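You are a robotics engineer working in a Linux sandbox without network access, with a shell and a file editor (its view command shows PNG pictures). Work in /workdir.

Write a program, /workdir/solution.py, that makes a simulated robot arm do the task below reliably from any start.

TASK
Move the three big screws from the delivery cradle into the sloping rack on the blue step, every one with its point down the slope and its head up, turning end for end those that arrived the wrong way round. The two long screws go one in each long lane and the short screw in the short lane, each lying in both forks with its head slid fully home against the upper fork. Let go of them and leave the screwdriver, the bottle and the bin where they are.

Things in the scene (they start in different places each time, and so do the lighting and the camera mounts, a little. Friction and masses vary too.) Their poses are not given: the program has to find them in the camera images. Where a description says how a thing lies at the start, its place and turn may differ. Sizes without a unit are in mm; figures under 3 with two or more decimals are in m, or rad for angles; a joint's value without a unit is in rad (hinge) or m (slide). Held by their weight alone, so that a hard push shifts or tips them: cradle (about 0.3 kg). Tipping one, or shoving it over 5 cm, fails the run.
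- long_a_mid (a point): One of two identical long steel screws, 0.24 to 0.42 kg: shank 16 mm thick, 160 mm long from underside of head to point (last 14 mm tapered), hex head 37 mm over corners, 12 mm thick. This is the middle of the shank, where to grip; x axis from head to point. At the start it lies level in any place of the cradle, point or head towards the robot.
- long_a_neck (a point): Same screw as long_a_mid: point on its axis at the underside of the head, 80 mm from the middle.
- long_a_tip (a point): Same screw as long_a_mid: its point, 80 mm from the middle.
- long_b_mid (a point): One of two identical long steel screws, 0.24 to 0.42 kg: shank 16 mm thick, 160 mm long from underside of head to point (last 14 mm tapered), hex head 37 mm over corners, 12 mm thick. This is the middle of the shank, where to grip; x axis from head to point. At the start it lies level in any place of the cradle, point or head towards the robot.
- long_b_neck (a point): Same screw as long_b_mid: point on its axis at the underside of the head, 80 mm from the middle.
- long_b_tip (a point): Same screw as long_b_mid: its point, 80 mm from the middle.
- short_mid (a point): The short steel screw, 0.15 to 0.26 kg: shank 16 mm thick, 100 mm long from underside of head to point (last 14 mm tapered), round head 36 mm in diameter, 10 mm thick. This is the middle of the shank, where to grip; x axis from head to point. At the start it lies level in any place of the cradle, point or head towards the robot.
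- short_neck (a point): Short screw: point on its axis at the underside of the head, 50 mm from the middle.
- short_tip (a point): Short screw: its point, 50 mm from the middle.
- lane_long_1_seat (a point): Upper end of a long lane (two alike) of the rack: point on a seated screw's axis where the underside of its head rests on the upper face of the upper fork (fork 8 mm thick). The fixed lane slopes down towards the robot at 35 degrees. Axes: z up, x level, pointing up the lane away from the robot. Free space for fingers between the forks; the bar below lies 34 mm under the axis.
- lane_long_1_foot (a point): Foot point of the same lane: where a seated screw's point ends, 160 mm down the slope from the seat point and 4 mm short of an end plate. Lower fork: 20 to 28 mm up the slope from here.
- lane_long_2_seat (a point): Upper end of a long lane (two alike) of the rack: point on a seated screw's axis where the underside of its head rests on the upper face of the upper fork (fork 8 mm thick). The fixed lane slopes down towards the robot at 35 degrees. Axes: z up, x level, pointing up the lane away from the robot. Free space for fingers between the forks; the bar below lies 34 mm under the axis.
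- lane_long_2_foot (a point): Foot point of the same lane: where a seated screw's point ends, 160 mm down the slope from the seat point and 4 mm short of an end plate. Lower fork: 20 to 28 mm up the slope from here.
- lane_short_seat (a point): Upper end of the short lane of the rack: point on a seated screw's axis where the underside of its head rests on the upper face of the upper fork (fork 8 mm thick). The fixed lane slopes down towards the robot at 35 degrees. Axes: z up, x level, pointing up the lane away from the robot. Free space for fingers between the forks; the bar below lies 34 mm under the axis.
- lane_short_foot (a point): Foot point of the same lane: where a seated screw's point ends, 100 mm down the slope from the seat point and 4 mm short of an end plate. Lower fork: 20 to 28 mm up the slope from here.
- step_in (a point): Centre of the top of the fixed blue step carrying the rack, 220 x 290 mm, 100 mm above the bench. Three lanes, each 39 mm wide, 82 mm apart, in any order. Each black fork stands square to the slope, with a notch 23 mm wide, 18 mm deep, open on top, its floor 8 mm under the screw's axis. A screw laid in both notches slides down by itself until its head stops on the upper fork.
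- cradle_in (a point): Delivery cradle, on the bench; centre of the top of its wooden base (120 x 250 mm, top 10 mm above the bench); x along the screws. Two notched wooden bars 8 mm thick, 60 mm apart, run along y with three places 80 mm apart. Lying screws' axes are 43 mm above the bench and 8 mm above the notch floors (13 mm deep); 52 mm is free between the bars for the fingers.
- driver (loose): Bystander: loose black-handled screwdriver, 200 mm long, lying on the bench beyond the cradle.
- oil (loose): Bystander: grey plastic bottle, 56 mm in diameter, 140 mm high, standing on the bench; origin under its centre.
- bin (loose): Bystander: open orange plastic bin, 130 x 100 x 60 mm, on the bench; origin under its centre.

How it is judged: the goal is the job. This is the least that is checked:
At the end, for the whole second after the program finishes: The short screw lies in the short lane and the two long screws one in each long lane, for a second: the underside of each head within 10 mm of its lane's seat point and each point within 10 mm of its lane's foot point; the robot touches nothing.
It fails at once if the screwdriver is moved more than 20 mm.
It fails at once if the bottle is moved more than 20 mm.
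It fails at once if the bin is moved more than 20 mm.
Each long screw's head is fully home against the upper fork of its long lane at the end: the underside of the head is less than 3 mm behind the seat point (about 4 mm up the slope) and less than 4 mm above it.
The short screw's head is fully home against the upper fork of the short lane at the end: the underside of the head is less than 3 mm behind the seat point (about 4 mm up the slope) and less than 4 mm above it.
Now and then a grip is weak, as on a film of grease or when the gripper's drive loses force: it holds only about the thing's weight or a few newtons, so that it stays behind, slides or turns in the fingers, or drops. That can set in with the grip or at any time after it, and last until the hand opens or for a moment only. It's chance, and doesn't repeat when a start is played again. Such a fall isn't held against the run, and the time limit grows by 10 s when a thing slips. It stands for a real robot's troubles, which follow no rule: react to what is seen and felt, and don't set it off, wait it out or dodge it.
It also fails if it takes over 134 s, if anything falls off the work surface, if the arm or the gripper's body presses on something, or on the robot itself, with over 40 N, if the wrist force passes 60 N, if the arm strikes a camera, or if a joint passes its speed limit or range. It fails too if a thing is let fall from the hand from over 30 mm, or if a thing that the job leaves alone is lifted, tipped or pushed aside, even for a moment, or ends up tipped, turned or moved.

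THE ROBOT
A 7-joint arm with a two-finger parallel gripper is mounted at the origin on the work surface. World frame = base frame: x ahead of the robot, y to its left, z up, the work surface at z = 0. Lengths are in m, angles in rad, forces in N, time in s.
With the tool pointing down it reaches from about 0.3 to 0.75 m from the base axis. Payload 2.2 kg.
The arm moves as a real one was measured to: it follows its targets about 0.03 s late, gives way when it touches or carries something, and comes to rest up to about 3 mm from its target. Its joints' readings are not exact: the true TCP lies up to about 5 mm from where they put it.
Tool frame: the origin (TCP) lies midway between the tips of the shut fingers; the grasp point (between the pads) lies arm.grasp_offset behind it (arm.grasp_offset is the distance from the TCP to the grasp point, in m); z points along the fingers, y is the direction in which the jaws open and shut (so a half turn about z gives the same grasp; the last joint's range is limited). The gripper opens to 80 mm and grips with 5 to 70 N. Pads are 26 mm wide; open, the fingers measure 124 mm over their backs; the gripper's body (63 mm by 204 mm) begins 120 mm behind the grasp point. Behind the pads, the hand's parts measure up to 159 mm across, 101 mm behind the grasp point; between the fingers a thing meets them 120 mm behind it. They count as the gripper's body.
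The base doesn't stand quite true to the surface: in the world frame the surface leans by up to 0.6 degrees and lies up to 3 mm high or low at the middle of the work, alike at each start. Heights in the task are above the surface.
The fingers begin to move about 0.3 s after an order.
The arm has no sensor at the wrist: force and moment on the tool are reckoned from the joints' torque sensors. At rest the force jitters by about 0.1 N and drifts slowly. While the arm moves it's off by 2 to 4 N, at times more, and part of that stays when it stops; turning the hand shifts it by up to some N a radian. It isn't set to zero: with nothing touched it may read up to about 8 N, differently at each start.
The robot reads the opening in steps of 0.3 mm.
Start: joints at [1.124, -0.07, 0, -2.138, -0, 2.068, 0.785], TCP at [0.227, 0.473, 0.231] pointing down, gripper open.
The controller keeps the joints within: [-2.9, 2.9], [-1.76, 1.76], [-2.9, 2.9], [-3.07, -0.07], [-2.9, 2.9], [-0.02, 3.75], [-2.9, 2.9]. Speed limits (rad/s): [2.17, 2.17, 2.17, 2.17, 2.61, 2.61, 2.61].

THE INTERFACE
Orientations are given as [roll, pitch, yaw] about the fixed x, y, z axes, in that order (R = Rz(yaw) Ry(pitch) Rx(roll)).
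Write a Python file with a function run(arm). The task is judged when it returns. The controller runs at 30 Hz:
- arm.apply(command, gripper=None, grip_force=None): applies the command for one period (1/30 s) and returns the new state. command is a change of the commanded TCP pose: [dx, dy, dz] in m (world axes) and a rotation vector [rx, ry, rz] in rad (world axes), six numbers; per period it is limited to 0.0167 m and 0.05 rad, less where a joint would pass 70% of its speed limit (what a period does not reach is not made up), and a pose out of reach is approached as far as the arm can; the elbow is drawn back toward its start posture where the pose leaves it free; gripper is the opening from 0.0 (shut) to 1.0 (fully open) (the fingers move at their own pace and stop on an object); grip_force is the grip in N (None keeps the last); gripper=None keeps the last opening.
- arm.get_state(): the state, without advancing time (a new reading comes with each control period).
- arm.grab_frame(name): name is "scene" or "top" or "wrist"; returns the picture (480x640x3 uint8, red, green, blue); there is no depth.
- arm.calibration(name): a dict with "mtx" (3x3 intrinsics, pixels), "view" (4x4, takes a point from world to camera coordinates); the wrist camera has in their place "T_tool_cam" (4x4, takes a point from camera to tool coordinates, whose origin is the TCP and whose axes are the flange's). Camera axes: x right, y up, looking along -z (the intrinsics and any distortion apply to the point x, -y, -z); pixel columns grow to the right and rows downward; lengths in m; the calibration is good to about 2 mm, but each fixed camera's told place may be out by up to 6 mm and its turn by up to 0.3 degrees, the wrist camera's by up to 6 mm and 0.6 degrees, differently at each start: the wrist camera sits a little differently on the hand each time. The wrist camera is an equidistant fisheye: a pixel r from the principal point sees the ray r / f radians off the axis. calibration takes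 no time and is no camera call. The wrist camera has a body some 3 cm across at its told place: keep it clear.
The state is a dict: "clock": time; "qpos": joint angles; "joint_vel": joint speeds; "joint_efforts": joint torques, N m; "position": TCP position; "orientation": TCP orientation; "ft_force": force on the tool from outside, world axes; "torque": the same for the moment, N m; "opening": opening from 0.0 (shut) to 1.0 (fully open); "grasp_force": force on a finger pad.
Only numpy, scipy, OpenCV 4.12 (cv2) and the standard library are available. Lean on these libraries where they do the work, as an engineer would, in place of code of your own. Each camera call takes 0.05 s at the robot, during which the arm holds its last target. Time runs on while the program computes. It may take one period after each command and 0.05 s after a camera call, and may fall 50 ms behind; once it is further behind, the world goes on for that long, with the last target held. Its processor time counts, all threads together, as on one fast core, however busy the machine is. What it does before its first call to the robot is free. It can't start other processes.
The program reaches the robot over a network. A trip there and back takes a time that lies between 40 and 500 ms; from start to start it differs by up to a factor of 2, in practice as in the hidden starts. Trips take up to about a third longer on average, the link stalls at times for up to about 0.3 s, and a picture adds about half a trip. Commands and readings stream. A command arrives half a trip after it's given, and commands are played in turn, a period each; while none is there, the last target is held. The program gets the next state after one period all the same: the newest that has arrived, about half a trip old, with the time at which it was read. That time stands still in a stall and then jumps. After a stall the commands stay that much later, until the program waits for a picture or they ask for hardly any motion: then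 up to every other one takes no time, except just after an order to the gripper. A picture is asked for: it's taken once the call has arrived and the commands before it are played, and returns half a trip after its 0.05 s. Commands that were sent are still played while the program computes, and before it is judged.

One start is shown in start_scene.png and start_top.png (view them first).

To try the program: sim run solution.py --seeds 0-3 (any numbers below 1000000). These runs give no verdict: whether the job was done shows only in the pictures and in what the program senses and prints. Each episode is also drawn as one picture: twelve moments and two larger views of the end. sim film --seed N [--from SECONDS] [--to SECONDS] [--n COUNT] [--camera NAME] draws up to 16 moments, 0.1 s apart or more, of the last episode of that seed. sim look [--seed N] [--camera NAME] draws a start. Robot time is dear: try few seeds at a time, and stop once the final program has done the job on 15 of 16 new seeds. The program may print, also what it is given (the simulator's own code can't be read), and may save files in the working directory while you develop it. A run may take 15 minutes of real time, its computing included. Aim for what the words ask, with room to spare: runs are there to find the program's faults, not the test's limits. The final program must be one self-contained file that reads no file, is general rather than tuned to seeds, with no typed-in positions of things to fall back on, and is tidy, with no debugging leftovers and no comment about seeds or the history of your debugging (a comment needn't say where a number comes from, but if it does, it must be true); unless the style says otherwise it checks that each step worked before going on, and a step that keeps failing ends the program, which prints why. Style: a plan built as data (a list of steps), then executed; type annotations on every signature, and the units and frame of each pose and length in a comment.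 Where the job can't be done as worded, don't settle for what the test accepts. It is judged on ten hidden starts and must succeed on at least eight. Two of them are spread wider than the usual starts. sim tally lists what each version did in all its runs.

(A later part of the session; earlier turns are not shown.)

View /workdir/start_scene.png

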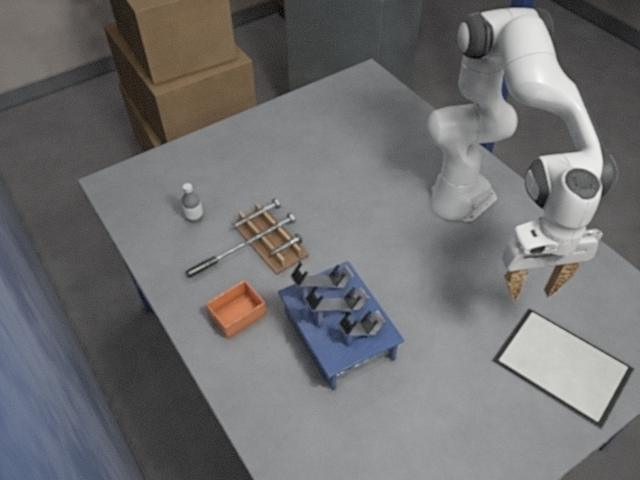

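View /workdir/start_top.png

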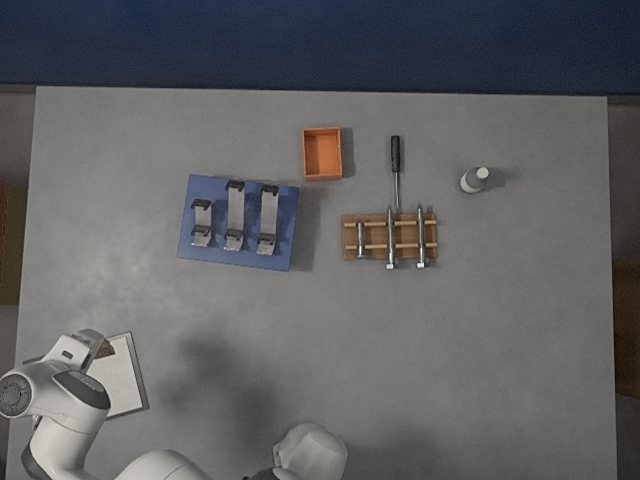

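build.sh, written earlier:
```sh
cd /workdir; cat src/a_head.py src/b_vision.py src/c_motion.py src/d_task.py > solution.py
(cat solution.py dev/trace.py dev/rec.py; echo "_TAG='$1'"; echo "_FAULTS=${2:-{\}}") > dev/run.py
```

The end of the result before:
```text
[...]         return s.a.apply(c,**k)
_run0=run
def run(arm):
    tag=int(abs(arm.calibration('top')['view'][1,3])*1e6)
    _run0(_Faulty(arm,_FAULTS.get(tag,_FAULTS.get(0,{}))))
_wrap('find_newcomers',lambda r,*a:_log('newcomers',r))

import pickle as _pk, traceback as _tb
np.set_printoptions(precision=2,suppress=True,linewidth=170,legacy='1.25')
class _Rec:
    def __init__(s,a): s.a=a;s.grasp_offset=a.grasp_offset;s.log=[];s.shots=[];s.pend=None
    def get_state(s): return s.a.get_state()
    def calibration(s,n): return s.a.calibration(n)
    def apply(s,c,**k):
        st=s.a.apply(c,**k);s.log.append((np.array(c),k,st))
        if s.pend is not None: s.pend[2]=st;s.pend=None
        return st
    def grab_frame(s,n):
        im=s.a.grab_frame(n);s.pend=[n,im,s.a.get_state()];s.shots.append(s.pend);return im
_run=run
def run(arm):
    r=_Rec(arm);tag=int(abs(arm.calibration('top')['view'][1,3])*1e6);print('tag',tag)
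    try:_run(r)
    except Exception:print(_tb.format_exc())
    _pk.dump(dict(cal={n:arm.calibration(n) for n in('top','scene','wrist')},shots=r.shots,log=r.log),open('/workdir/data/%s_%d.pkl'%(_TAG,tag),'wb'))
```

```bash
cd /workdir && sim film --seed 106 --from 17 --to 26 --n 12 --camera wrist; sim film --seed 106 --from 45 --to 56 --n 12 --camera wrist; sed -n 278,325p src/d_task.py; sim tally | tail -20
```

```text
picture: /workdir/pics/part_2_106.png
picture: /workdir/pics/part_3_106.png
    chosen = max((list(zip(places, job.lengths)) for places in itertools.permutations(PLACE_Y)),
                 key=lambda pairs: sum(sorted(ratings[pair] for pair in pairs)))
    require(min(ratings[pair] for pair in chosen) > SEEN, "three screws cannot be made out in the cradle")
    job.screws = [Screw(length, poses[y, length]) for y, length in chosen]


# ---------------------------------------------------------------- steps that move one lane's screw

def reach(job: Job, lane: int) -> None:
    """Look at the screw from close by and bring the open fingers round it."""
    robot, screw = job.robot, job.screws[lane]
    tool, hold = choose_grasp(job, lane)
    robot.order_gap(WIDE_GAP)
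    robot.move(route(job, tool @ shift(z=-STAND_OFF)))
    view = robot.look()
    update_cradle(job, view, FINE)
    pose, rating = fit_screw([view], screw.length, frame_along(screw.pose[:3, 3], screw.pose[:3, 0]),
                             (0.01, 0.008, 0, 0, 0.1), caution=0.01)
    require(rating > SEEN, "the screw is not where it was")
    screw.pose = pose
    tool, job.hold = choose_grasp(job, lane, [np.pi if hold[0, 0] < 0 else 0.0])
    robot.order_gap(NARROW_GAP)
    robot.move([tool @ shift(z=-0.04), tool], speed=0.07, force_limit=15.0)


def grip(job: Job, lane: int) -> None:
    robot = job.robot
    robot.order_gap(0.0, GRIP_FORCE)
    robot.wait(0.5)
    robot.wait_until(lambda: robot.state["grasp_force"] > 0.8 * GRIP_FORCE or robot.gap < HELD_GAPS[0], 2.0)
    require(HELD_GAPS[0] < robot.gap < HELD_GAPS[1], "the fingers did not close on the shank")


def lift_and_turn(job: Job, lane: int) -> None:
    """Lift the screw, turn it the lane's way over open bench, and see that it is still well held."""
    robot, watch = job.robot, grip_watch(job, lane)
    drawn_back = robot.target @ shift(z=-0.03)
    robot.move([drawn_back, raised(drawn_back, TURN_HEIGHT)], speed=0.2, watch=watch)
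    spot = (*free_spot(job, lane), TURN_HEIGHT)
    now, wanted = (solve_joints(pose)[0][6] for pose in (robot.target, job.lane(lane) @ HOVER @ inverse(job.hold)))
    wanted = np.clip(wanted, JOINT_MIN[6] + JOINT_ROOM, JOINT_MAX[6] - JOINT_ROOM)
    on_arrival = upright(spot, now + np.clip(wanted - now, -0.8, 0.8))
    robot.move([*route(job, on_arrival, lane), upright(spot, wanted)], watch=watch)
    require(update_hold(job, lane, robot.look()) < 0.015, "the screw has slipped in the fingers", Slipped)
    require(robot.state["grasp_force"] > 0.5 * GRIP_FORCE, "the grip has lost its force")
    require(can_seat(job, lane, job.hold, 0.002), "the screw cannot be seated as it is held")


versions 1-1: 1 runs
version 2, dev/p1.py: 2 runs, on seeds 0-1; peak wrist force 4 N, highest fall 0 mm, largest shift of a thing to be left alone 0 mm
version 3, dev/p2.py: 10 runs, on seeds 1-10; peak wrist force 0 N, highest fall 0 mm, largest shift of a thing to be left alone 0 mm
version 4, dev/run.py: 2 runs, on seeds 0-1; peak wrist force 10 N, highest fall 1 mm, largest shift of a thing to be left alone 0 mm
version 5, dev/run.py: 6 runs, on seeds 2-7; peak wrist force 10 N, highest fall 1 mm, largest shift of a thing to be left alone 0 mm
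version 6, dev/run.py: 2 runs, on seeds 8-9; peak wrist force 8 N, highest fall 132 mm, largest shift of a thing to be left alone 14 mm
version 7, dev/run.py: 2 runs, on seeds 2-3; peak wrist force 7 N, highest fall 0 mm, largest shift of a thing to be left alone 0 mm
version 8, dev/run.py: 4 runs, on seeds 0-1,4-5; peak wrist force 9 N, highest fall 124 mm, largest shift of a thing to be left alone 0 mm
version 9, dev/run.py: 8 runs, on seeds 10-17; peak wrist force 9 N, highest fall 5 mm, largest shift of a thing to be left alone 0 mm
version 10, dev/run.py: 4 runs, on seeds 10,12,16-17; peak wrist force 28 N, highest fall 96 mm, largest shift of a thing to be left alone 0 mm
version 11, dev/run.py: 2 runs, on seeds 12-13; peak wrist force 8 N, highest fall 82 mm, largest shift of a thing to be left alone 0 mm
version 12, dev/run.py: 3 runs, on seeds 11,13,15; peak wrist force 9 N, highest fall 114 mm, largest shift of a thing to be left alone 0 mm
version 13, solution.py as it stands: 8 runs, on seeds 100-107; peak wrist force 9 N, highest fall 5 mm, largest shift of a thing to be left alone 0 mm
```

View /workdir/pics/part_2_106.png

View /workdir/pics/part_3_106.png

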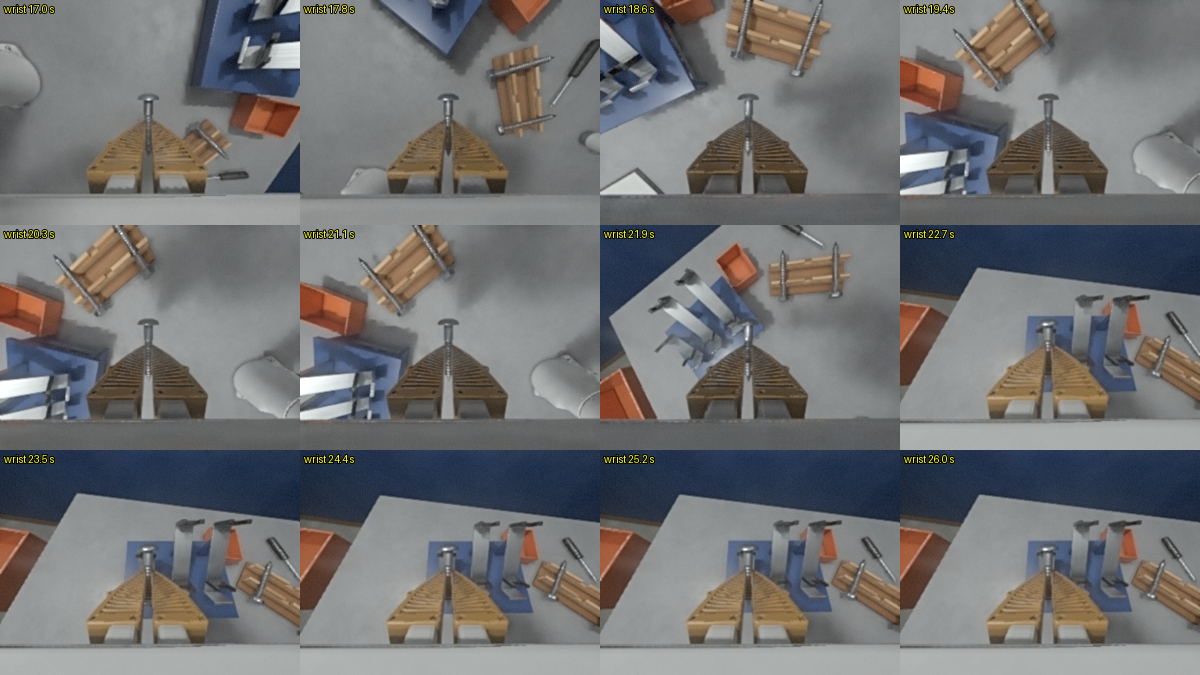

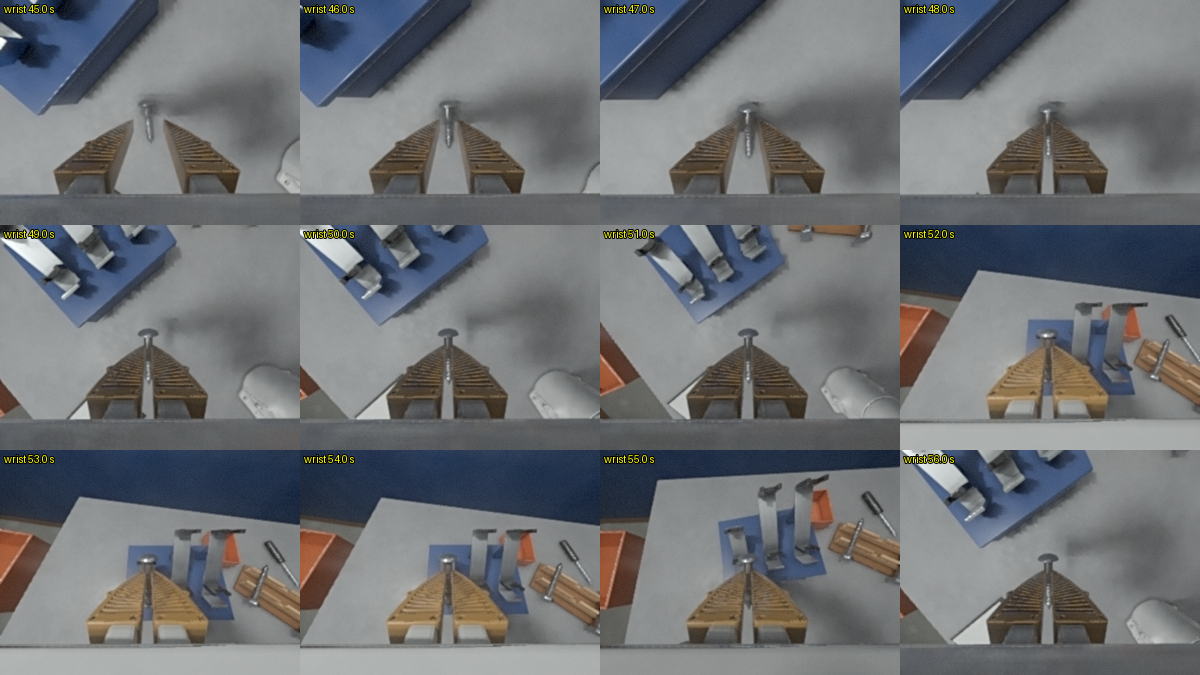

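```bash
cd /workdir && bash dev/build.sh v8 && sim run dev/run.py --seeds 106 2>&1 | tail -50; ls data; cat src/b_vision.py
```

```bash
cd /workdir && cat dev/base.py dev/t6.py dev/t7.py; cat src/c_motion.py | sed -n 90,260p
```

```text
seed 106: ran (82.84 s, 5.55 s of it while the program computed)
  peaks (forces smoothed over 0.04 s; joint_speed as a share of its limit): {'wrist_N': 7.84, 'joint_speed': 0.72}
  printed:
    tag 568155
       11.8 grasp 2 0.1 hold [ 46.  -18.9   0.  180. ] tool [ 595.8 -100.    23.6  180.     0.6  151.8] rating 0.66
       20.0 hold 0.0 [1.01, 0.17, 0.41, 0.58, 1.02, 1.01, 0.42] 
       23.3 hold 0.006 [0.24, 0.17, 0.17, 0.22, 0.27, 0.28, 0.28] [ 46.9 -11.9   6.8]
       25.3 hold 0.0 [0.41, 0.16, 0.21, 0.3, 0.38, 0.38, 0.33] 
       31.5 home 2 True [-0.6  0.4  0.   0.2] 0.74 rack 0.73
       36.7 grasp 1 0.16 hold [ 78.  -18.9   0.  180. ] tool [637.  -32.2  23.5 180.    0.7 151.6] rating 0.77
       44.7 hold 0.0 [1.04, 0.22, 0.33, 0.42, 1.03, 0.92, 0.3] 
       47.8 hold 0.012 [0.45, 0.15, 0.29, 0.26, 0.48, 0.4, 0.2] [76.7 -9.2  8.3]
       50.1 hold 0.0 [0.57, 0.19, 0.31, 0.24, 0.57, 0.55, 0.22] 
       56.6 home 1 True [-0.1  0.7  0.   0. ] 0.9 rack 0.79
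       61.8 grasp 0 0.16 hold [ 78.  -18.9   0.  180. ] tool [ 560.2 -171.8   23.3  180.     0.7  151.9] rating 0.79
       69.6 hold 0.0 [1.01, 0.24, 0.31, 0.39, 1.01, 0.93, 0.31] 
       72.6 hold 0.0 [0.54, 0.15, 0.29, 0.28, 0.55, 0.49, 0.21] 
       78.7 home 0 True [-0.1 -0.6  0.   0. ] 0.92 rack 0.76
       81.1 home 0 True [ 0.8  0.3  0.  -0.1] 0.93 rack 0.82
       81.1 home 1 True [ 1.1  0.3 -0.  -0.4] 0.92 rack 0.83
       81.1 home 2 True [ 0.3  0.3 -0.  -0.7] 0.66 rack 0.82
    81.1 s: all three screws were seen home in their lanes.
seed 106 drawn, picture: /workdir/pics/film_55_106.png
1 run
a_310300.pkl
f_547024.pkl
f_551986.pkl
f_562177.pkl
f_566692.pkl
f_567557.pkl
f_572370.pkl
f_575227.pkl
f_575475.pkl
f_576301.pkl
f_581581.pkl
gt.pkl
m.png
m0.png
pairs.pkl
s_1799221578734.pkl
v1_551986.pkl
v1_562177.pkl
v1_567557.pkl
v1_572370.pkl
v1_573689.pkl
v1_575227.pkl
v1_575475.pkl
v1_576301.pkl
v2_551986.pkl
v2_575227.pkl
v3_562177.pkl
v3_567557.pkl
v3_573689.pkl
v3_576301.pkl
v4.txt
v4_547024.pkl
v4_547627.pkl
v4_555191.pkl
v4_557765.pkl
v4_567564.pkl
v4_569240.pkl
v4_573908.pkl
v4_578144.pkl
v5_547024.pkl
v5_555191.pkl
v5_569240.pkl
v5_578144.pkl
v7_557765.pkl
v7_567564.pkl
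v7_573908.pkl
v8_568155.pkl
x_566692.pkl
x_581581.pkl
z.png
z2.png
# ---------------------------------------------------------------- pictures

@dataclass
class View:
    """A picture and where it was taken from."""
    image: Array                              # rows x columns x RGB
    matrix: Array                             # intrinsics, pixels
    camera: Array                             # pose of the camera
    tool: Array | None = None                 # pose of the tool; wrist (fisheye) pictures only
    gap: float = STROKE                       # m between the pads

    def project(self, points: Array) -> Array:
        """Pixels of world points (..., 3)."""
        local = transform(inverse(self.camera), points)
        if self.tool is None:
            scale = 1 / local[..., 2]
        else:
            radius = np.hypot(local[..., 0], local[..., 1]) + 1e-12
            scale = np.arctan2(radius, local[..., 2]) / radius
        return self.matrix[:2, 2] + self.matrix[0, 0] * scale[..., None] * local[..., :2]

    def rays(self, pixels: Array) -> Array:
        """Unit directions (world) in which pixels (..., 2) look."""
        plane = (pixels - self.matrix[:2, 2]) / self.matrix[0, 0]
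        radius = np.linalg.norm(plane, axis=-1, keepdims=True)
        depth = np.ones_like(radius) if self.tool is None else np.cos(radius) / np.sinc(radius / np.pi)
        return unit(np.concatenate([plane, depth], -1)) @ self.camera[:3, :3].T

    def normals(self, points: Array, directions: Array) -> Array:
        """Unit normals in the picture of lines through world points."""
        return unit((self.project(points + 0.001 * directions) - self.project(points))[..., ::-1] * (-1, 1))

    @cached_property
    def colours(self) -> Array:
        return cv2.GaussianBlur(self.image.astype(np.float32), (0, 0), 0.8)

    @cached_property
    def warmth(self) -> Array:
        return self.colours[..., 0] - self.colours[..., 2]

    @cached_property
    def lightness(self) -> Array:
        return self.colours.mean(2) / 2

    @cached_property
    def clear(self) -> Array:
        """1 where the picture shows the scene, 0 on the fingers and along the border."""
        mask = np.pad(np.ones(np.subtract(self.image.shape[:2], 2), np.uint8), 1)
        if self.tool is not None:
            for side in (-1, 1):
                sections = self.project(transform(self.tool, finger_points(self.gap, side))).reshape(8, -1, 2)
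                sections = np.hstack([sections, sections[:, -1:] + (0, 200)])     # on down to the picture's edge
                for i in range(sections.shape[1] - 1):
                    fill_hull(mask, sections[:, i:i + 2].reshape(-1, 2), 0)
        return cv2.erode(mask, np.ones((5, 5)))

    @cached_property
    def coloured(self) -> Array:
        """0 on grey things such as steel, up to 1 on wood and paint."""
        tint = self.warmth / (self.colours[..., 0] + self.colours[..., 2] + 20)
        return np.clip((np.abs(tint) - 0.08) / 0.1, 0, 1) * self.clear

    @cached_property
    def gradients(self) -> Array:
        """Structure tensor (xx - yy, 2xy, xx + yy) per pixel: [0] sharp for edges, [1] smoothed for stripes."""
        gx, gy = (cv2.Sobel(self.colours, cv2.CV_32F, dx, 1 - dx, scale=0.125) for dx in (1, 0))
        tensor = np.dstack([(gx * gx - gy * gy).mean(2), 2 * (gx * gy).mean(2), (gx * gx + gy * gy).mean(2)])
        clear = self.clear[..., None]
        return np.array([cv2.GaussianBlur(tensor * clear, (0, 0), blur) * clear for blur in (0.9, 2.0)])

    @cached_property
    def ripple(self) -> Array:
        """Fine detail of the brightness, evened out to about unit size wherever there is some."""
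        detail = (self.lightness - cv2.GaussianBlur(self.lightness, (0, 0), 3.0)) * self.clear
        return detail / np.sqrt(cv2.GaussianBlur(detail ** 2, (0, 0), 4.0) + 1.0)


def sample(image: Array, pixels: Array, order: int = 1) -> Array:
    return map_coordinates(image, [pixels[..., 1], pixels[..., 0]], order=order, mode="nearest")


def fill_hull(image: Array, pixels: Array, value: int) -> None:
    cv2.fillConvexPoly(image, cv2.convexHull(np.int32(pixels.round())), value)


def cover(view: View, boxes: Iterable[Box], margin: int) -> Array:
    """True on the pixels of blocks (world frame) and within `margin` pixels of them."""
    mask = np.zeros(view.image.shape[:2], np.uint8)
    for box in boxes:
        fill_hull(mask, view.project(box.corners), 1)
    return cv2.dilate(mask, np.ones((2 * margin + 1, 2 * margin + 1))) > 0


def find_edges(image: Array, pixels: Array, normals: Array, reach: float) -> tuple[Array, Array]:
    """The steepest rise within `reach` pixels along each normal: its pixel and its height."""
    offsets = np.arange(-reach - 1.5, reach + 1.6, 0.5)
    profile = sample(image, pixels[:, None] + offsets[:, None] * normals[:, None])
    rise = profile[:, 4:] - profile[:, :-4]
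    best = rise[:, 1:-1].argmax(1) + 1
    before, peak, after = (rise[np.arange(len(best)), best + i] for i in (-1, 0, 1))
    offset = offsets[best + 2] + 0.25 * np.clip((before - after) / (before - 2 * peak + after - 1e-9), -1, 1)
    return pixels + offset[:, None] * normals, peak


def fit_edges(view: View, pose: Array, spread: Array, reaches: Sequence[float],
              outline: Callable[[Array], list[tuple[Array, Array, Array]]]) -> tuple[Array, float]:
    """Move a model until its outline lies on the picture's edges; gives its pose and the share matched.

    `outline(pose)` lists groups of (model points, normals in the picture, image that rises along them).
    `spread` is how far the given pose is trusted: m and rad along the model's axes.
    """
    offset, share = np.zeros(6), 0.0
    for reach in reaches:
        current = pose @ nudge(offset * spread)
        groups = [(points, normals, *find_edges(image, view.project(transform(current, points)), normals, reach))
                  for points, normals, image in outline(current) if len(points)]
        if not groups:
            return pose, 0.0
        points, normals, found, height = (np.concatenate(part) for part in zip(*groups))
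        strong, scale = height > 4, max(0.7, reach / 4)

        def misses(x: Array) -> Array:
            return ((view.project(transform(pose @ nudge(x * spread), points)) - found) * normals).sum(1)[strong]

        def residuals(x: Array) -> Array:
            miss = misses(x) / scale
            return np.r_[np.sign(miss) * np.sqrt(np.log1p(miss ** 2)), x]

        offset = least_squares(residuals, offset, method="lm", max_nfev=70).x
        share = np.sum(np.abs(misses(offset)) < 1.0) / len(points)
    return pose @ nudge(offset * spread), share


def fit_fingers(view: View) -> tuple[Array, float]:
    """Pose of the camera in the tool frame, from where it sees the open fingers, and the share matched."""
    lines = [(np.linspace(start, end, count) / 1000 + (0, view.gap / 2, 0)) * (1, side, 1)
             for side in (-1, 1) for start, end, count in FINGER_EDGES]
    to_camera = inverse(view.camera) @ view.tool
    points = transform(to_camera, np.vstack(lines))
    directions = np.vstack([np.sign(line[0, 1]) * np.gradient(line, axis=0) for line in lines]) @ to_camera[:3, :3].T

    def outline(pose: Array) -> list[tuple[Array, Array, Array]]:
        return [(points, view.normals(transform(pose, points), directions @ pose[:3, :3].T), view.warmth)]

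    pose, share = fit_edges(view, view.camera, np.r_[[0.004] * 3, [0.007] * 3], (20, 12, 6, 3, 3), outline)
    return inverse(pose @ to_camera) @ view.camera, share


def fit_model(view: View, boxes: Sequence[Box], pose: Array, spread: Array, reaches: Sequence[float],
              hidden_by: Sequence[Box] = ()) -> tuple[Array, float]:
    """Pose of a model of blocks, and the share of its outline matched. `hidden_by` is in the world frame."""
    points, directions = (np.vstack(part) for part in zip(*(box.edges(0.0075) for box in boxes)))
    solids = [*boxes, *placed(hidden_by, inverse(pose))]
    # What lies on each side of an edge says which way the picture changes there; NaN rules the edge out.
    looks = np.array([(box.warmth, box.lightness) for box in boxes] + [(np.nan, np.nan)] * len(hidden_by) + [(0, 0)])
    world, eye = transform(pose, points), transform(inverse(pose), view.camera[:3, 3])
    pixels, normals = view.project(world), view.normals(world, directions @ pose[:3, :3].T)
    rays = view.rays(pixels + np.array([-3, -0.3, 0, 0.3, 3])[:, None, None] * normals) @ pose[:3, :3]
    depths = np.array([box.hit(eye, rays) for box in solids] + [np.full(rays.shape[:2], 9.0)])
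    seen = looks[depths.argmin(0)]
    usable = ((depths[:, 2].min(0) > np.linalg.norm(points - eye, axis=1) - 0.001)
              & (seen[0] == seen[1]).all(1) & (seen[3] == seen[4]).all(1)
              & (sample(cv2.erode(view.clear, np.ones((7, 7))), pixels, 0) > 0))
    warmer, lighter = np.sign(seen[3] - seen[1]).T
    groups = [(points[keep], normals[keep] * sign[keep, None], image) for keep, sign, image in
              ((usable & (warmer != 0), warmer, view.warmth),
               (usable & (warmer == 0) & (lighter != 0), lighter, view.lightness))]
    return fit_edges(view, pose, spread, reaches, lambda _: groups)


def find_rectangle(view: View, size: Sequence[float], height: float, warmth: int) -> tuple[Array, float]:
    """Rough pose of a blue (-1) or brown (1) rectangle of a size and at a height (m), and how well it is filled."""
    cell = 0.004                              # m
    x, y = np.meshgrid(np.arange(0.15, 0.92, cell), np.arange(-0.65, 0.65, cell), indexing="ij")
    tint = warmth * view.warmth / (view.colours[..., 0] + view.colours[..., 2] + 10)
    pixels = view.project(np.dstack([x, y, np.full_like(x, height)]))
    evidence = sample(np.clip((tint - 0.05) / 0.1, 0, 1), pixels)
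    u, v = np.mgrid[-52:53, -52:53] * cell
    results = []
    for yaw in np.radians(np.arange(-88, 90, 2)):
        outside = np.maximum(np.abs(u * np.cos(yaw) + v * np.sin(yaw)) - size[0] / 2,
                             np.abs(v * np.cos(yaw) - u * np.sin(yaw)) - size[1] / 2)
        kernel = np.interp(outside, (-0.002, 0.002, 0.016, 0.020), (1, -1, -1, 0)) * cell ** 2 / np.prod(size)
        score = cv2.filter2D(evidence, -1, np.float32(kernel), borderType=cv2.BORDER_CONSTANT)
        best = score.argmax()
        results.append((score.flat[best], x.flat[best], y.flat[best], yaw))
    fill, *centre, yaw = max(results)
    return shift(*centre, height) @ turn("z", yaw), fill


def find_bystanders(view: View, known: Sequence[Box]) -> list[Box]:
    """Blocks (world frame) round whatever else has sharp edges on the bench ahead, from the top picture."""
    cell = 0.003                              # m
    x, y = np.meshgrid(np.arange(0.3, 0.92, cell), np.arange(-0.6, 0.35, cell), indexing="ij")
    sharp = (view.gradients[0][..., 2] > 8.0 ** 2) & ~cover(view, known, 6)
    mask = sample(np.uint8(sharp), view.project(np.dstack([x, y, np.full_like(x, 0.02)])), 0)
    mask, boxes = cv2.morphologyEx(mask, cv2.MORPH_CLOSE, np.ones((5, 5))), []
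    for contour in cv2.findContours(mask, cv2.RETR_EXTERNAL, cv2.CHAIN_APPROX_NONE)[0]:
        column, row = contour[:, 0].T
        centre, size, degrees = cv2.minAreaRect(np.float32(np.c_[x[row, column], y[row, column]]))
        if 0.015 < min(size) and 0.04 < max(size) < 0.25 and cv2.contourArea(contour) * cell ** 2 > 0.4 * np.prod(size):
            height = 0.14 if min(size) > 0.4 * max(size) else 0.025     # m, the bottle's or the screwdriver's
            boxes.append(Box((-size[0] / 2, -size[1] / 2, 0.0), (size[0] / 2, size[1] / 2, height),
                             pose=shift(*centre) @ turn("z", np.radians(degrees))))
    return boxes


def find_newcomers(before: View, after: View, known: Sequence[Box], count: int) -> list[Array]:
    """Places within reach (m, world x, y) where a fixed camera sees most new edges, apart from known blocks."""
    cell = 0.004                              # m
    x, y = np.meshgrid(np.arange(0.0, 0.85, cell), np.arange(-0.75, 0.75, cell), indexing="ij")
    old, new = (view.gradients[0][..., 2] for view in (before, after))
    fresh = (new > 3 * cv2.dilate(old, np.ones((3, 3))) + 4.0 ** 2) & ~cover(after, known, 3)
    fresh = sample(np.float32(fresh), after.project(np.dstack([x, y, np.full_like(x, 0.03)])))
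    density, places = cv2.GaussianBlur(fresh, (0, 0), 8) * (np.hypot(x, y) < 0.85), []
    for _ in range(count):
        _, peak, _, (column, row) = cv2.minMaxLoc(density)
        if peak > 0.02:
            places.append(np.array([x[row, column], y[row, column]]))
        cv2.circle(density, (column, row), 30, 0, -1)
    return places


def screw_lines(length: float, poses: Array, eye: Array) -> list[tuple[Array, float]]:
    """The outline of screws (n, 4, 4) as seen from a world point: polylines (n, m, 3) and their weights."""
    neck, along = poses[:, None, :3, 3], poses[:, None, :3, 0]
    sight = unit(eye - neck)
    across = unit(np.cross(along, sight))
    facing = np.cross(across, along)
    slant = (sight * along).sum(-1, keepdims=True)
    radius, arc = HEAD_RADIUS[length], np.linspace(0, np.pi, 13)[:, None]
    rim = np.sign(slant) * radius * facing
    if length == LONG:
        top, crown = neck - 0.012 * along, rim
    else:
        square = np.sqrt(1 - slant ** 2)
        top = neck - 0.002 * along
        crown = (radius ** 2 * slant * facing - 0.008 ** 2 * square * along) / np.hypot(radius * slant, 0.008 * square)
    lines = [(top + radius * np.cos(arc) * across + np.sin(arc) * crown, 1.2)]
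    for side in (across, -across):
        lines.append((neck + radius * np.cos(arc[:5]) * side - np.sin(arc[:5]) * rim, 0.8))
        stretches = [((0.004, 0.0078), (PLAIN_SHARE * length, 0.0078), 0.005, 1.0),
                     ((PLAIN_SHARE * length, 0.0072), (length - CONE, 0.0072), 0.005, 0.6),
                     ((length - CONE + 0.001, 0.006), (length, 0.0008), 0.002, 1.0)]
        if length == LONG:
            stretches.append(((-0.012, radius), (0.0, radius), 0.003, 0.8))
        for start, end, spacing, weight in stretches:
            x, r = np.linspace(start, end, round((end[0] - start[0]) / spacing) + 1).T[..., None]
            lines.append((neck + x * along + r * side, weight))
    return lines


def rate_screws(view: View, length: float, poses: Array) -> Array:
    """How well screws at poses (n, 4, 4) match a picture: about 0 for nothing, 1 for a screw in full view.

    Edges along the outline and regular stripes on the thread count for it; stripes where a
    screw has none, and colour where it should be steel, count against it.
    """
    eye, corner = view.camera[:3, 3], np.array(view.image.shape[1::-1]) - 1

    def indices(pixels: Array) -> tuple[Array, Array]:
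        column, row = np.clip(pixels + 0.5, 0, corner).astype(int).transpose(2, 0, 1)
        return row, column

    def energies(pixels: Array, layer: int) -> tuple[Array, Array, tuple[Array, Array]]:
        """Squared gradient along the segments of polylines, its total, and where they lie."""
        u, v = unit(np.diff(pixels, axis=1)).transpose(2, 0, 1)
        where = indices((pixels[:, 1:] + pixels[:, :-1]) / 2)
        even, odd, total = view.gradients[layer][where].transpose(2, 0, 1)
        return (total + even * (u * u - v * v) + 2 * odd * u * v) / 2, total, where

    lines = screw_lines(length, poses, eye)
    weights = np.concatenate([[weight] * (line.shape[1] - 1) + [0.0] for line, weight in lines])[:-1]
    lengthwise, total, where = energies(view.project(np.hstack([line for line, _ in lines])), 0)
    score = ((total - 1.5 * lengthwise) / (total + 3.0 ** 2) - 0.2 * view.clear[where]) @ weights

    x = np.arange(0.004, length + 0.012, THREAD_PITCH)
    neck, along = poses[:, None, :3, 3], poses[:, None, :3, 0]
    spine = view.project(neck + x[:, None] * along + 0.007 * unit(np.cross(np.cross(along, eye - neck), along)))
    lengthwise, _, where = energies(spine, 1)
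    middles = x[:-1] + THREAD_PITCH / 2
    threaded = (middles > PLAIN_SHARE * length) & (middles < length - CONE)
    score += (lengthwise / (lengthwise + 3.0 ** 2) - 0.3 * view.clear[where]) @ np.where(threaded, 1.5, -1.5)
    score -= view.coloured[where] @ (2.5 * (middles < length - 0.004))

    phases = np.arange(6) / 6
    turns = spine[:, :-1][:, threaded, None] + phases[:, None] * np.diff(spine, axis=1)[:, threaded, None]
    profile = view.ripple[indices(turns.reshape(len(poses), -1, 2))].reshape(turns.shape[:3])
    score += threaded.sum() * 1.5 * np.minimum(profile.mean(1).std(-1), 1.0) ** 2
    return score / (20 + 350 * length)


def fit_screw(views: Sequence[View], length: float, guess: Array, limits: Sequence[float], effort: int = 20,
              pivot: float | None = None, caution: float = 0.0) -> tuple[Array, float]:
    """Best pose of a screw within `limits` of a guess, and its rating.

    The limits are shifts along x, y, z (m) and turns about y, z (rad) of the screw frame, taken at
    `pivot` (m from the head; the middle by default). `caution` is the rating that a full move costs.
    """
    centre = shift(length / 2 if pivot is None else pivot)

    def poses(shares: Array) -> Array:
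        return guess @ centre @ nudge(np.insert(shares.T * limits, 3, 0.0, axis=-1)) @ inverse(centre)

    def cost(shares: Array) -> Array:
        candidates = poses(shares)
        ratings = np.mean([rate_screws(view, length, candidates) for view in views], axis=0)
        return caution * np.abs(shares).sum(0) - ratings

    best = differential_evolution(cost, [(-1, 1)] * 5, x0=np.zeros(5), popsize=effort, maxiter=effort, tol=0,
                                  init="halton", strategy="randtobest1bin", polish=False, vectorized=True,
                                  updating="deferred", rng=0)
    return poses(best.x), -best.fun


def best_fit(fits: Iterable[tuple[Array, float]]) -> tuple[Array, float]:
    """Of several (pose, rating), the one rated highest."""
    return max(fits, key=lambda fit: fit[1])


def find_shanks(view: View, centre: Array, ignore: Array, count: int) -> list[Array]:
    """The likeliest shanks within 0.22 m of a world point and at about its height, outside the pixels `ignore`.

    Each is a pose on the shank with x along it, one way or the other, and z towards the camera.
    """
    cell, eye = 0.001, view.camera[:3, 3]
    points = centre + np.dstack([*np.mgrid[-220:220, -220:220][::-1] * cell, np.zeros((440, 440))])
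    pixels = np.float32(view.project(points))
    plan = View(cv2.remap(view.image, pixels, None, cv2.INTER_CUBIC), view.matrix, view.camera)
    usable = cv2.erode(cv2.remap(view.clear * ~ignore, pixels, None, cv2.INTER_NEAREST), np.ones((5, 5)))
    even, odd, total = np.moveaxis(plan.gradients * usable[..., None], -1, 0)
    v, u = np.mgrid[-32:33, -32:33] * cell
    angles, responses = np.linspace(0, np.pi, 24, endpoint=False), []

    def correlate(image: Array, kernel: Array) -> Array:
        """At half the resolution."""
        return cv2.filter2D(cv2.pyrDown(np.float32(image)), -1, 4 * cv2.pyrDown(kernel))

    for angle in angles:
        lengthwise = np.maximum(total + even * np.cos(2 * angle) + odd * np.sin(2 * angle), 0) / 2
        edges = (total[0] - 1.5 * lengthwise[0]) / (total[0] + 3.0 ** 2)
        stripes = lengthwise[1] / (lengthwise[1] + 2.0 ** 2)
        along, across = u * np.cos(angle) + v * np.sin(angle), v * np.cos(angle) - u * np.sin(angle)
        strips = ((np.abs(along) < 0.026) & (np.abs(across - offset) < 0.0015)
                  for offset in (0, -0.007, 0.007, -0.017, 0.017))
        core, left, right, far_left, far_right = (np.float32(strip / strip.sum()) for strip in strips)
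        responses.append(np.minimum(correlate(edges, left), correlate(edges, right))
                         + correlate(stripes, core - (far_left + far_right) / 2) - correlate(plan.coloured, core))
    strength, direction = np.max(responses, axis=0) * usable[::2, ::2], angles[np.argmax(responses, axis=0)]
    points = points[::2, ::2]
    found = []
    for _ in range(count):
        _, peak, _, (column, row) = cv2.minMaxLoc(strength)
        if peak < 0.3:
            break
        angle, sight = direction[row, column], unit(eye - points[row, column])
        found.append(frame_along(points[row, column], np.array([np.cos(angle), np.sin(angle), 0.0]), sight))
        cv2.ellipse(strength, ((column, row), (70, 15), np.degrees(angle)), 0, -1)
    return found


def glance(view: View, shank: Array, length: float) -> float:
    """A quick rating of the best screw of this length (m) along a shank's pose."""
    poses = [shank @ turn("z", way) @ shift(-x) for way in (0.0, np.pi) for x in np.arange(0.2, 0.9, 0.02) * length]
    return rate_screws(view, length, np.array(poses)).max()


def screw_from_shank(views: Sequence[View], shank: Array, length: float, bench: float) -> tuple[Array, float]:
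    """Pose and rating of the screw of a length (m) that a shank (pose) found in the first picture belongs to.

    It is tried both ways round, lying on the bench (m, world height) and leaning anyhow.
    """
    middle, sight = 0.55 * length, unit(views[0].camera[:3, 3] - shank[:3, 3])
    dip = (HEAD_RADIUS[length] - SHANK_RADIUS) / (length - CONE)          # rad, head to point
    low = shank[:3, 3] + sight * (bench + HEAD_RADIUS[length] - dip * middle - shank[2, 3]) / sight[2]
    fits = []
    for way in (turn("z", 0.0), turn("z", np.pi)):
        lying = frame_along(low, shank[:3, 0]) @ way @ turn("y", dip) @ shift(-middle)
        fits += [fit_screw(views, length, lying, (0.35 * length, 0.006, 0, 0, 0.15), 16, middle),
                 fit_screw(views, length, shank @ way @ shift(-middle, 0.0, 0.01),
                           (0.35 * length, 0.004, 0.04, 0.7, 0.12), 24, middle)]
    pose, rating = best_fit(fits)
    for limits in ((0.015, 0.005, 0.02, 0.25, 0.06), (0.005, 0.002, 0.008, 0.1, 0.03)):
        pose, rating = fit_screw(views, length, pose, limits, 18)
    return pose, rating
```

```text
import sys,time,pickle,glob;sys.path.insert(0,'dev')
exec(open('src/a_head.py').read()+open('src/b_vision.py').read()+open('src/c_motion.py').read())
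from mont import mont
np.set_printoptions(precision=2,suppress=True,linewidth=170)
def tool(st): return shift(*st['position'])@turn('xyz',st['orientation'])
def show(p): return np.r_[p[:3,3]*1e3,Rotation.from_matrix(p[:3,:3]).as_euler('xyz',degrees=True)]
def draw(v,L,p,im,col=(0,255,0),k=2):
    P=np.hstack([l for l,_ in screw_lines(L,p[None],v.camera[:3,3])])[0]
    for q in v.project(P):cv2.circle(im,tuple(np.int32(q*k+(k-1)/2+.5)),k//2,col,-1)
def load(f):
    d=pickle.load(open(f,'rb'));c=d['cal'];m=c['wrist']['T_tool_cam']@DOWN
    def W(s): return View(s[1],c['wrist']['mtx'],tool(s[2])@m,tool(s[2]),s[2]['opening']*.08) if s[0]=='wrist' else View(s[1],c[s[0]]['mtx'],inverse(c[s[0]]['view'])@DOWN)
    m=fit_fingers(W(d['shots'][1]))[0]
    return [W(s) for s in d['shots']],d
WIDE = np.r_[.02, .02, .006, .01, .01, .06]
exec(open('dev/base.py').read()+open('src/d_task.py').read())
rng=np.random.default_rng(1);bad=Counter();N=0;T=[]
class R: grasp_point=shift(z=-.0189);gap=.056
def worst(start,poses):
    ks=[to_coordinates(p,solve_joints(p)[0]) for p in(start,*poses)]
    return min(solve_joints(from_coordinates(c))[1] for a,b in zip(ks,ks[1:]) for c in np.linspace(a,b,4))
while N<70:
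    j=Job(R());sx,sy=rng.uniform([.42,.05],[.69,.33]);j.step=shift(sx,sy,.1)@turn('z',rng.uniform(-.4,.6))
    cx,cy=rng.uniform([.38,-.36],[.65,-.06]);j.cradle=shift(cx,cy,.01)@turn('z',np.arctan2(cy,cx)+rng.uniform(-.75,.75));j.bench=0
    if clearance(transform(j.cradle,Box((-.1,-.125,0),(.1,.125,.03)).edges(.01)[0])[None],placed([step_body(0)],j.step),.1)[0]<.015:continue
    N+=1;j.lengths=list(rng.permutation([LONG,LONG,SHORT]))
    j.screws=[Screw(L,j.cradle@shift(rng.uniform(-.004,.004),y,PLACE_Z)@turn('z',np.pi*(rng.random()<.3))@shift(-L/2)) for L,y in zip(j.lengths,rng.permutation(PLACE_Y))]
    tag=(show(j.step)[[0,1,5]].round(),show(j.cradle)[[0,1,5]].round())
    j.robot.target=j.cradle@shift(-.075,0,.15)@DOWN
    r=min(solve_joints(p)[1] for p in(j.robot.target,j.step@shift(-.05,0,.21)@DOWN))
    if r<.02:print('view',tag,r)
    for l in(2,1,0):
        t=time.process_time()
        try:g,j.hold=choose_grasp(j,l)
        except StepFailed:print('nograsp',tag);continue
        T.append(time.process_time()-t)
        if not can_seat(j,l,j.hold,.002):print('noseat',tag,l,j.lengths[l]);continue
        w1=worst(j.robot.target,route(j,g@shift(z=-.06)));j.robot.target=raised(g,.15);sp=(*free_spot(j,l),.15);hv=j.lane(l)@HOVER@inverse(j.hold)
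        j.robot.target=upright(sp,np.clip(solve_joints(hv)[0][6],-2.8,2.8));ro=route(j,hv,l);w2=worst(j.robot.target,ro)
        room=clearance(np.array([[[*sp[:2],.01]]]),j.obstacles(l),.2)[0]
        if min(w1,w2)<0.01 or room<.12:print('path',tag,l,round(w1,2),round(w2,2),room.round(3),ro[0][2,3].round(3))
        bad[round(show(j.hold)[4])]+=1
        j.robot.target=hv@shift(z=-.025);j.screws[l].pose=j.lane(l)
print(bad,max(T))
exec(open('dev/base.py').read()+open('src/d_task.py').read())
I=[]
Ls={'v3_573689':'LL','v3_567557':'LS','v3_576301':'LLL','v3_562177':'SSS','v5_547024':'SL','v5_569240':'LS','v5_578144':'LS','v5_555191':'L','v7_573908':'L','v7_557765':'LL','v7_567564':'L','v4_567564':'L','v4_547627':'LL'}
for f,ls in Ls.items():
    V,d=load(f'data/{f}.pkl')
    class R:
        look_from=lambda s,n:V[0]
        grasp_point=shift(z=-.0189);gap=.08;target=V[1].tool;k=1
        def order_gap(s,*a):pass
        def move(s,p,*a):s.target=p[-1]
        def look(s):s.k+=1;return V[s.k]
    j=Job(R());locate_fixtures(j);identify_lanes(j);identify_screws(j)
    ks=[k for k in range(4,len(V)-1) if all(v.tool is not None and v.gap>.078 for v in V[k:k+2])]
    done=0
    for k,c in zip(ks,ls):
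        L=LONG if c=='L' else SHORT;vs=V[k:k+2]
        nseat=sum(1 for i in range(4,k) if V[i].tool is not None and .05<V[i].gap<.06 and abs(V[i].tool[2,2])<.94 and V[i].tool[2,3]>.15)
        lane={"v3_567557S":1,"v3_562177S":0,"v5_547024L":1,"v5_578144S":1,"v5_569240S":1}.get(f+c,2-nseat)
        for l in range(lane+1,3): j.screws[l].pose=j.lane(l)
        update_cradle(j,vs[1],ROUGH) or update_cradle(j,vs[0],ROUGH)
        m=(vs[0].tool[:2,3]+vs[1].tool[:2,3])/2;t=time.process_time();p=pick_out(j,lane,vs,m+.09*unit(m))
        print(f,c,j.lengths[lane],None if p is None else (show(p)[[0,1,2,4,5]],np.array([rate_screws(v,j.lengths[lane],p[None])[0] for v in vs])),round(time.process_time()-t,1))
        im=vs[1].image.copy()
        if p is not None:draw(vs[1],j.lengths[lane],p,im,k=1)
        I.append(im[:340])
mont(I,'data/z.png',4,.75)
             watch: Callable[[], None] = lambda: None) -> None:
        """Send the tool smoothly through poses at up to `speed` (m/s); stops if the force changes by `force_limit` (N).

        `watch` is called each period and may raise. Returns once the commands are sent, which is
        before the arm has arrived.
        """
        joints = np.array([solve_joints(pose)[0] for pose in (self.target, *poses)])
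        knots = np.array([to_coordinates(pose, q) for pose, q in zip((self.target, *poses), joints)])
        legs = np.diff(knots, axis=0)
        durations = np.max([np.linalg.norm(legs[:, :3], axis=1) / speed, np.linalg.norm(legs[:, 3:], axis=1) / 1.3,
                            (np.abs(np.diff(joints, axis=0)) / JOINT_SPEED).max(1)], axis=0)
        times = np.r_[0, np.cumsum(durations + 1e-3)]
        ramp = np.hanning(17 if times[-1] > 0.8 else 11)
        clock = np.arange(-(len(ramp) // 2), times[-1] * RATE + len(ramp) // 2) / RATE
        path = convolve1d(np.column_stack([np.interp(clock, times, column) for column in knots.T]),
                          ramp / ramp.sum(), axis=0, mode="nearest")
        unloaded = self.state["ft_force"]
        for coordinates in path[1:]:
            pose = from_coordinates(coordinates)
            self.state = self.arm.apply(difference(pose, self.target))
            self.target = pose
            watch()
            if np.linalg.norm(self.state["ft_force"] - unloaded) > force_limit:
                raise StepFailed("the hand met an obstacle")

    def look(self) -> View:
        """A wrist picture with the arm at rest and free; later moves count from the pose read with it."""
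        self.wait(0.2)
        image = self.arm.grab_frame("wrist")
        self.wait(1 / RATE)
        self.target = self.tool
        return View(image, self.arm.calibration("wrist")["mtx"], self.tool @ self.mount, self.tool, self.gap)

    def look_from(self, name: str) -> View:
        """A picture from a fixed camera."""
        calibration = self.arm.calibration(name)
        return View(self.arm.grab_frame(name), calibration["mtx"], inverse(calibration["view"]) @ DOWN)
```

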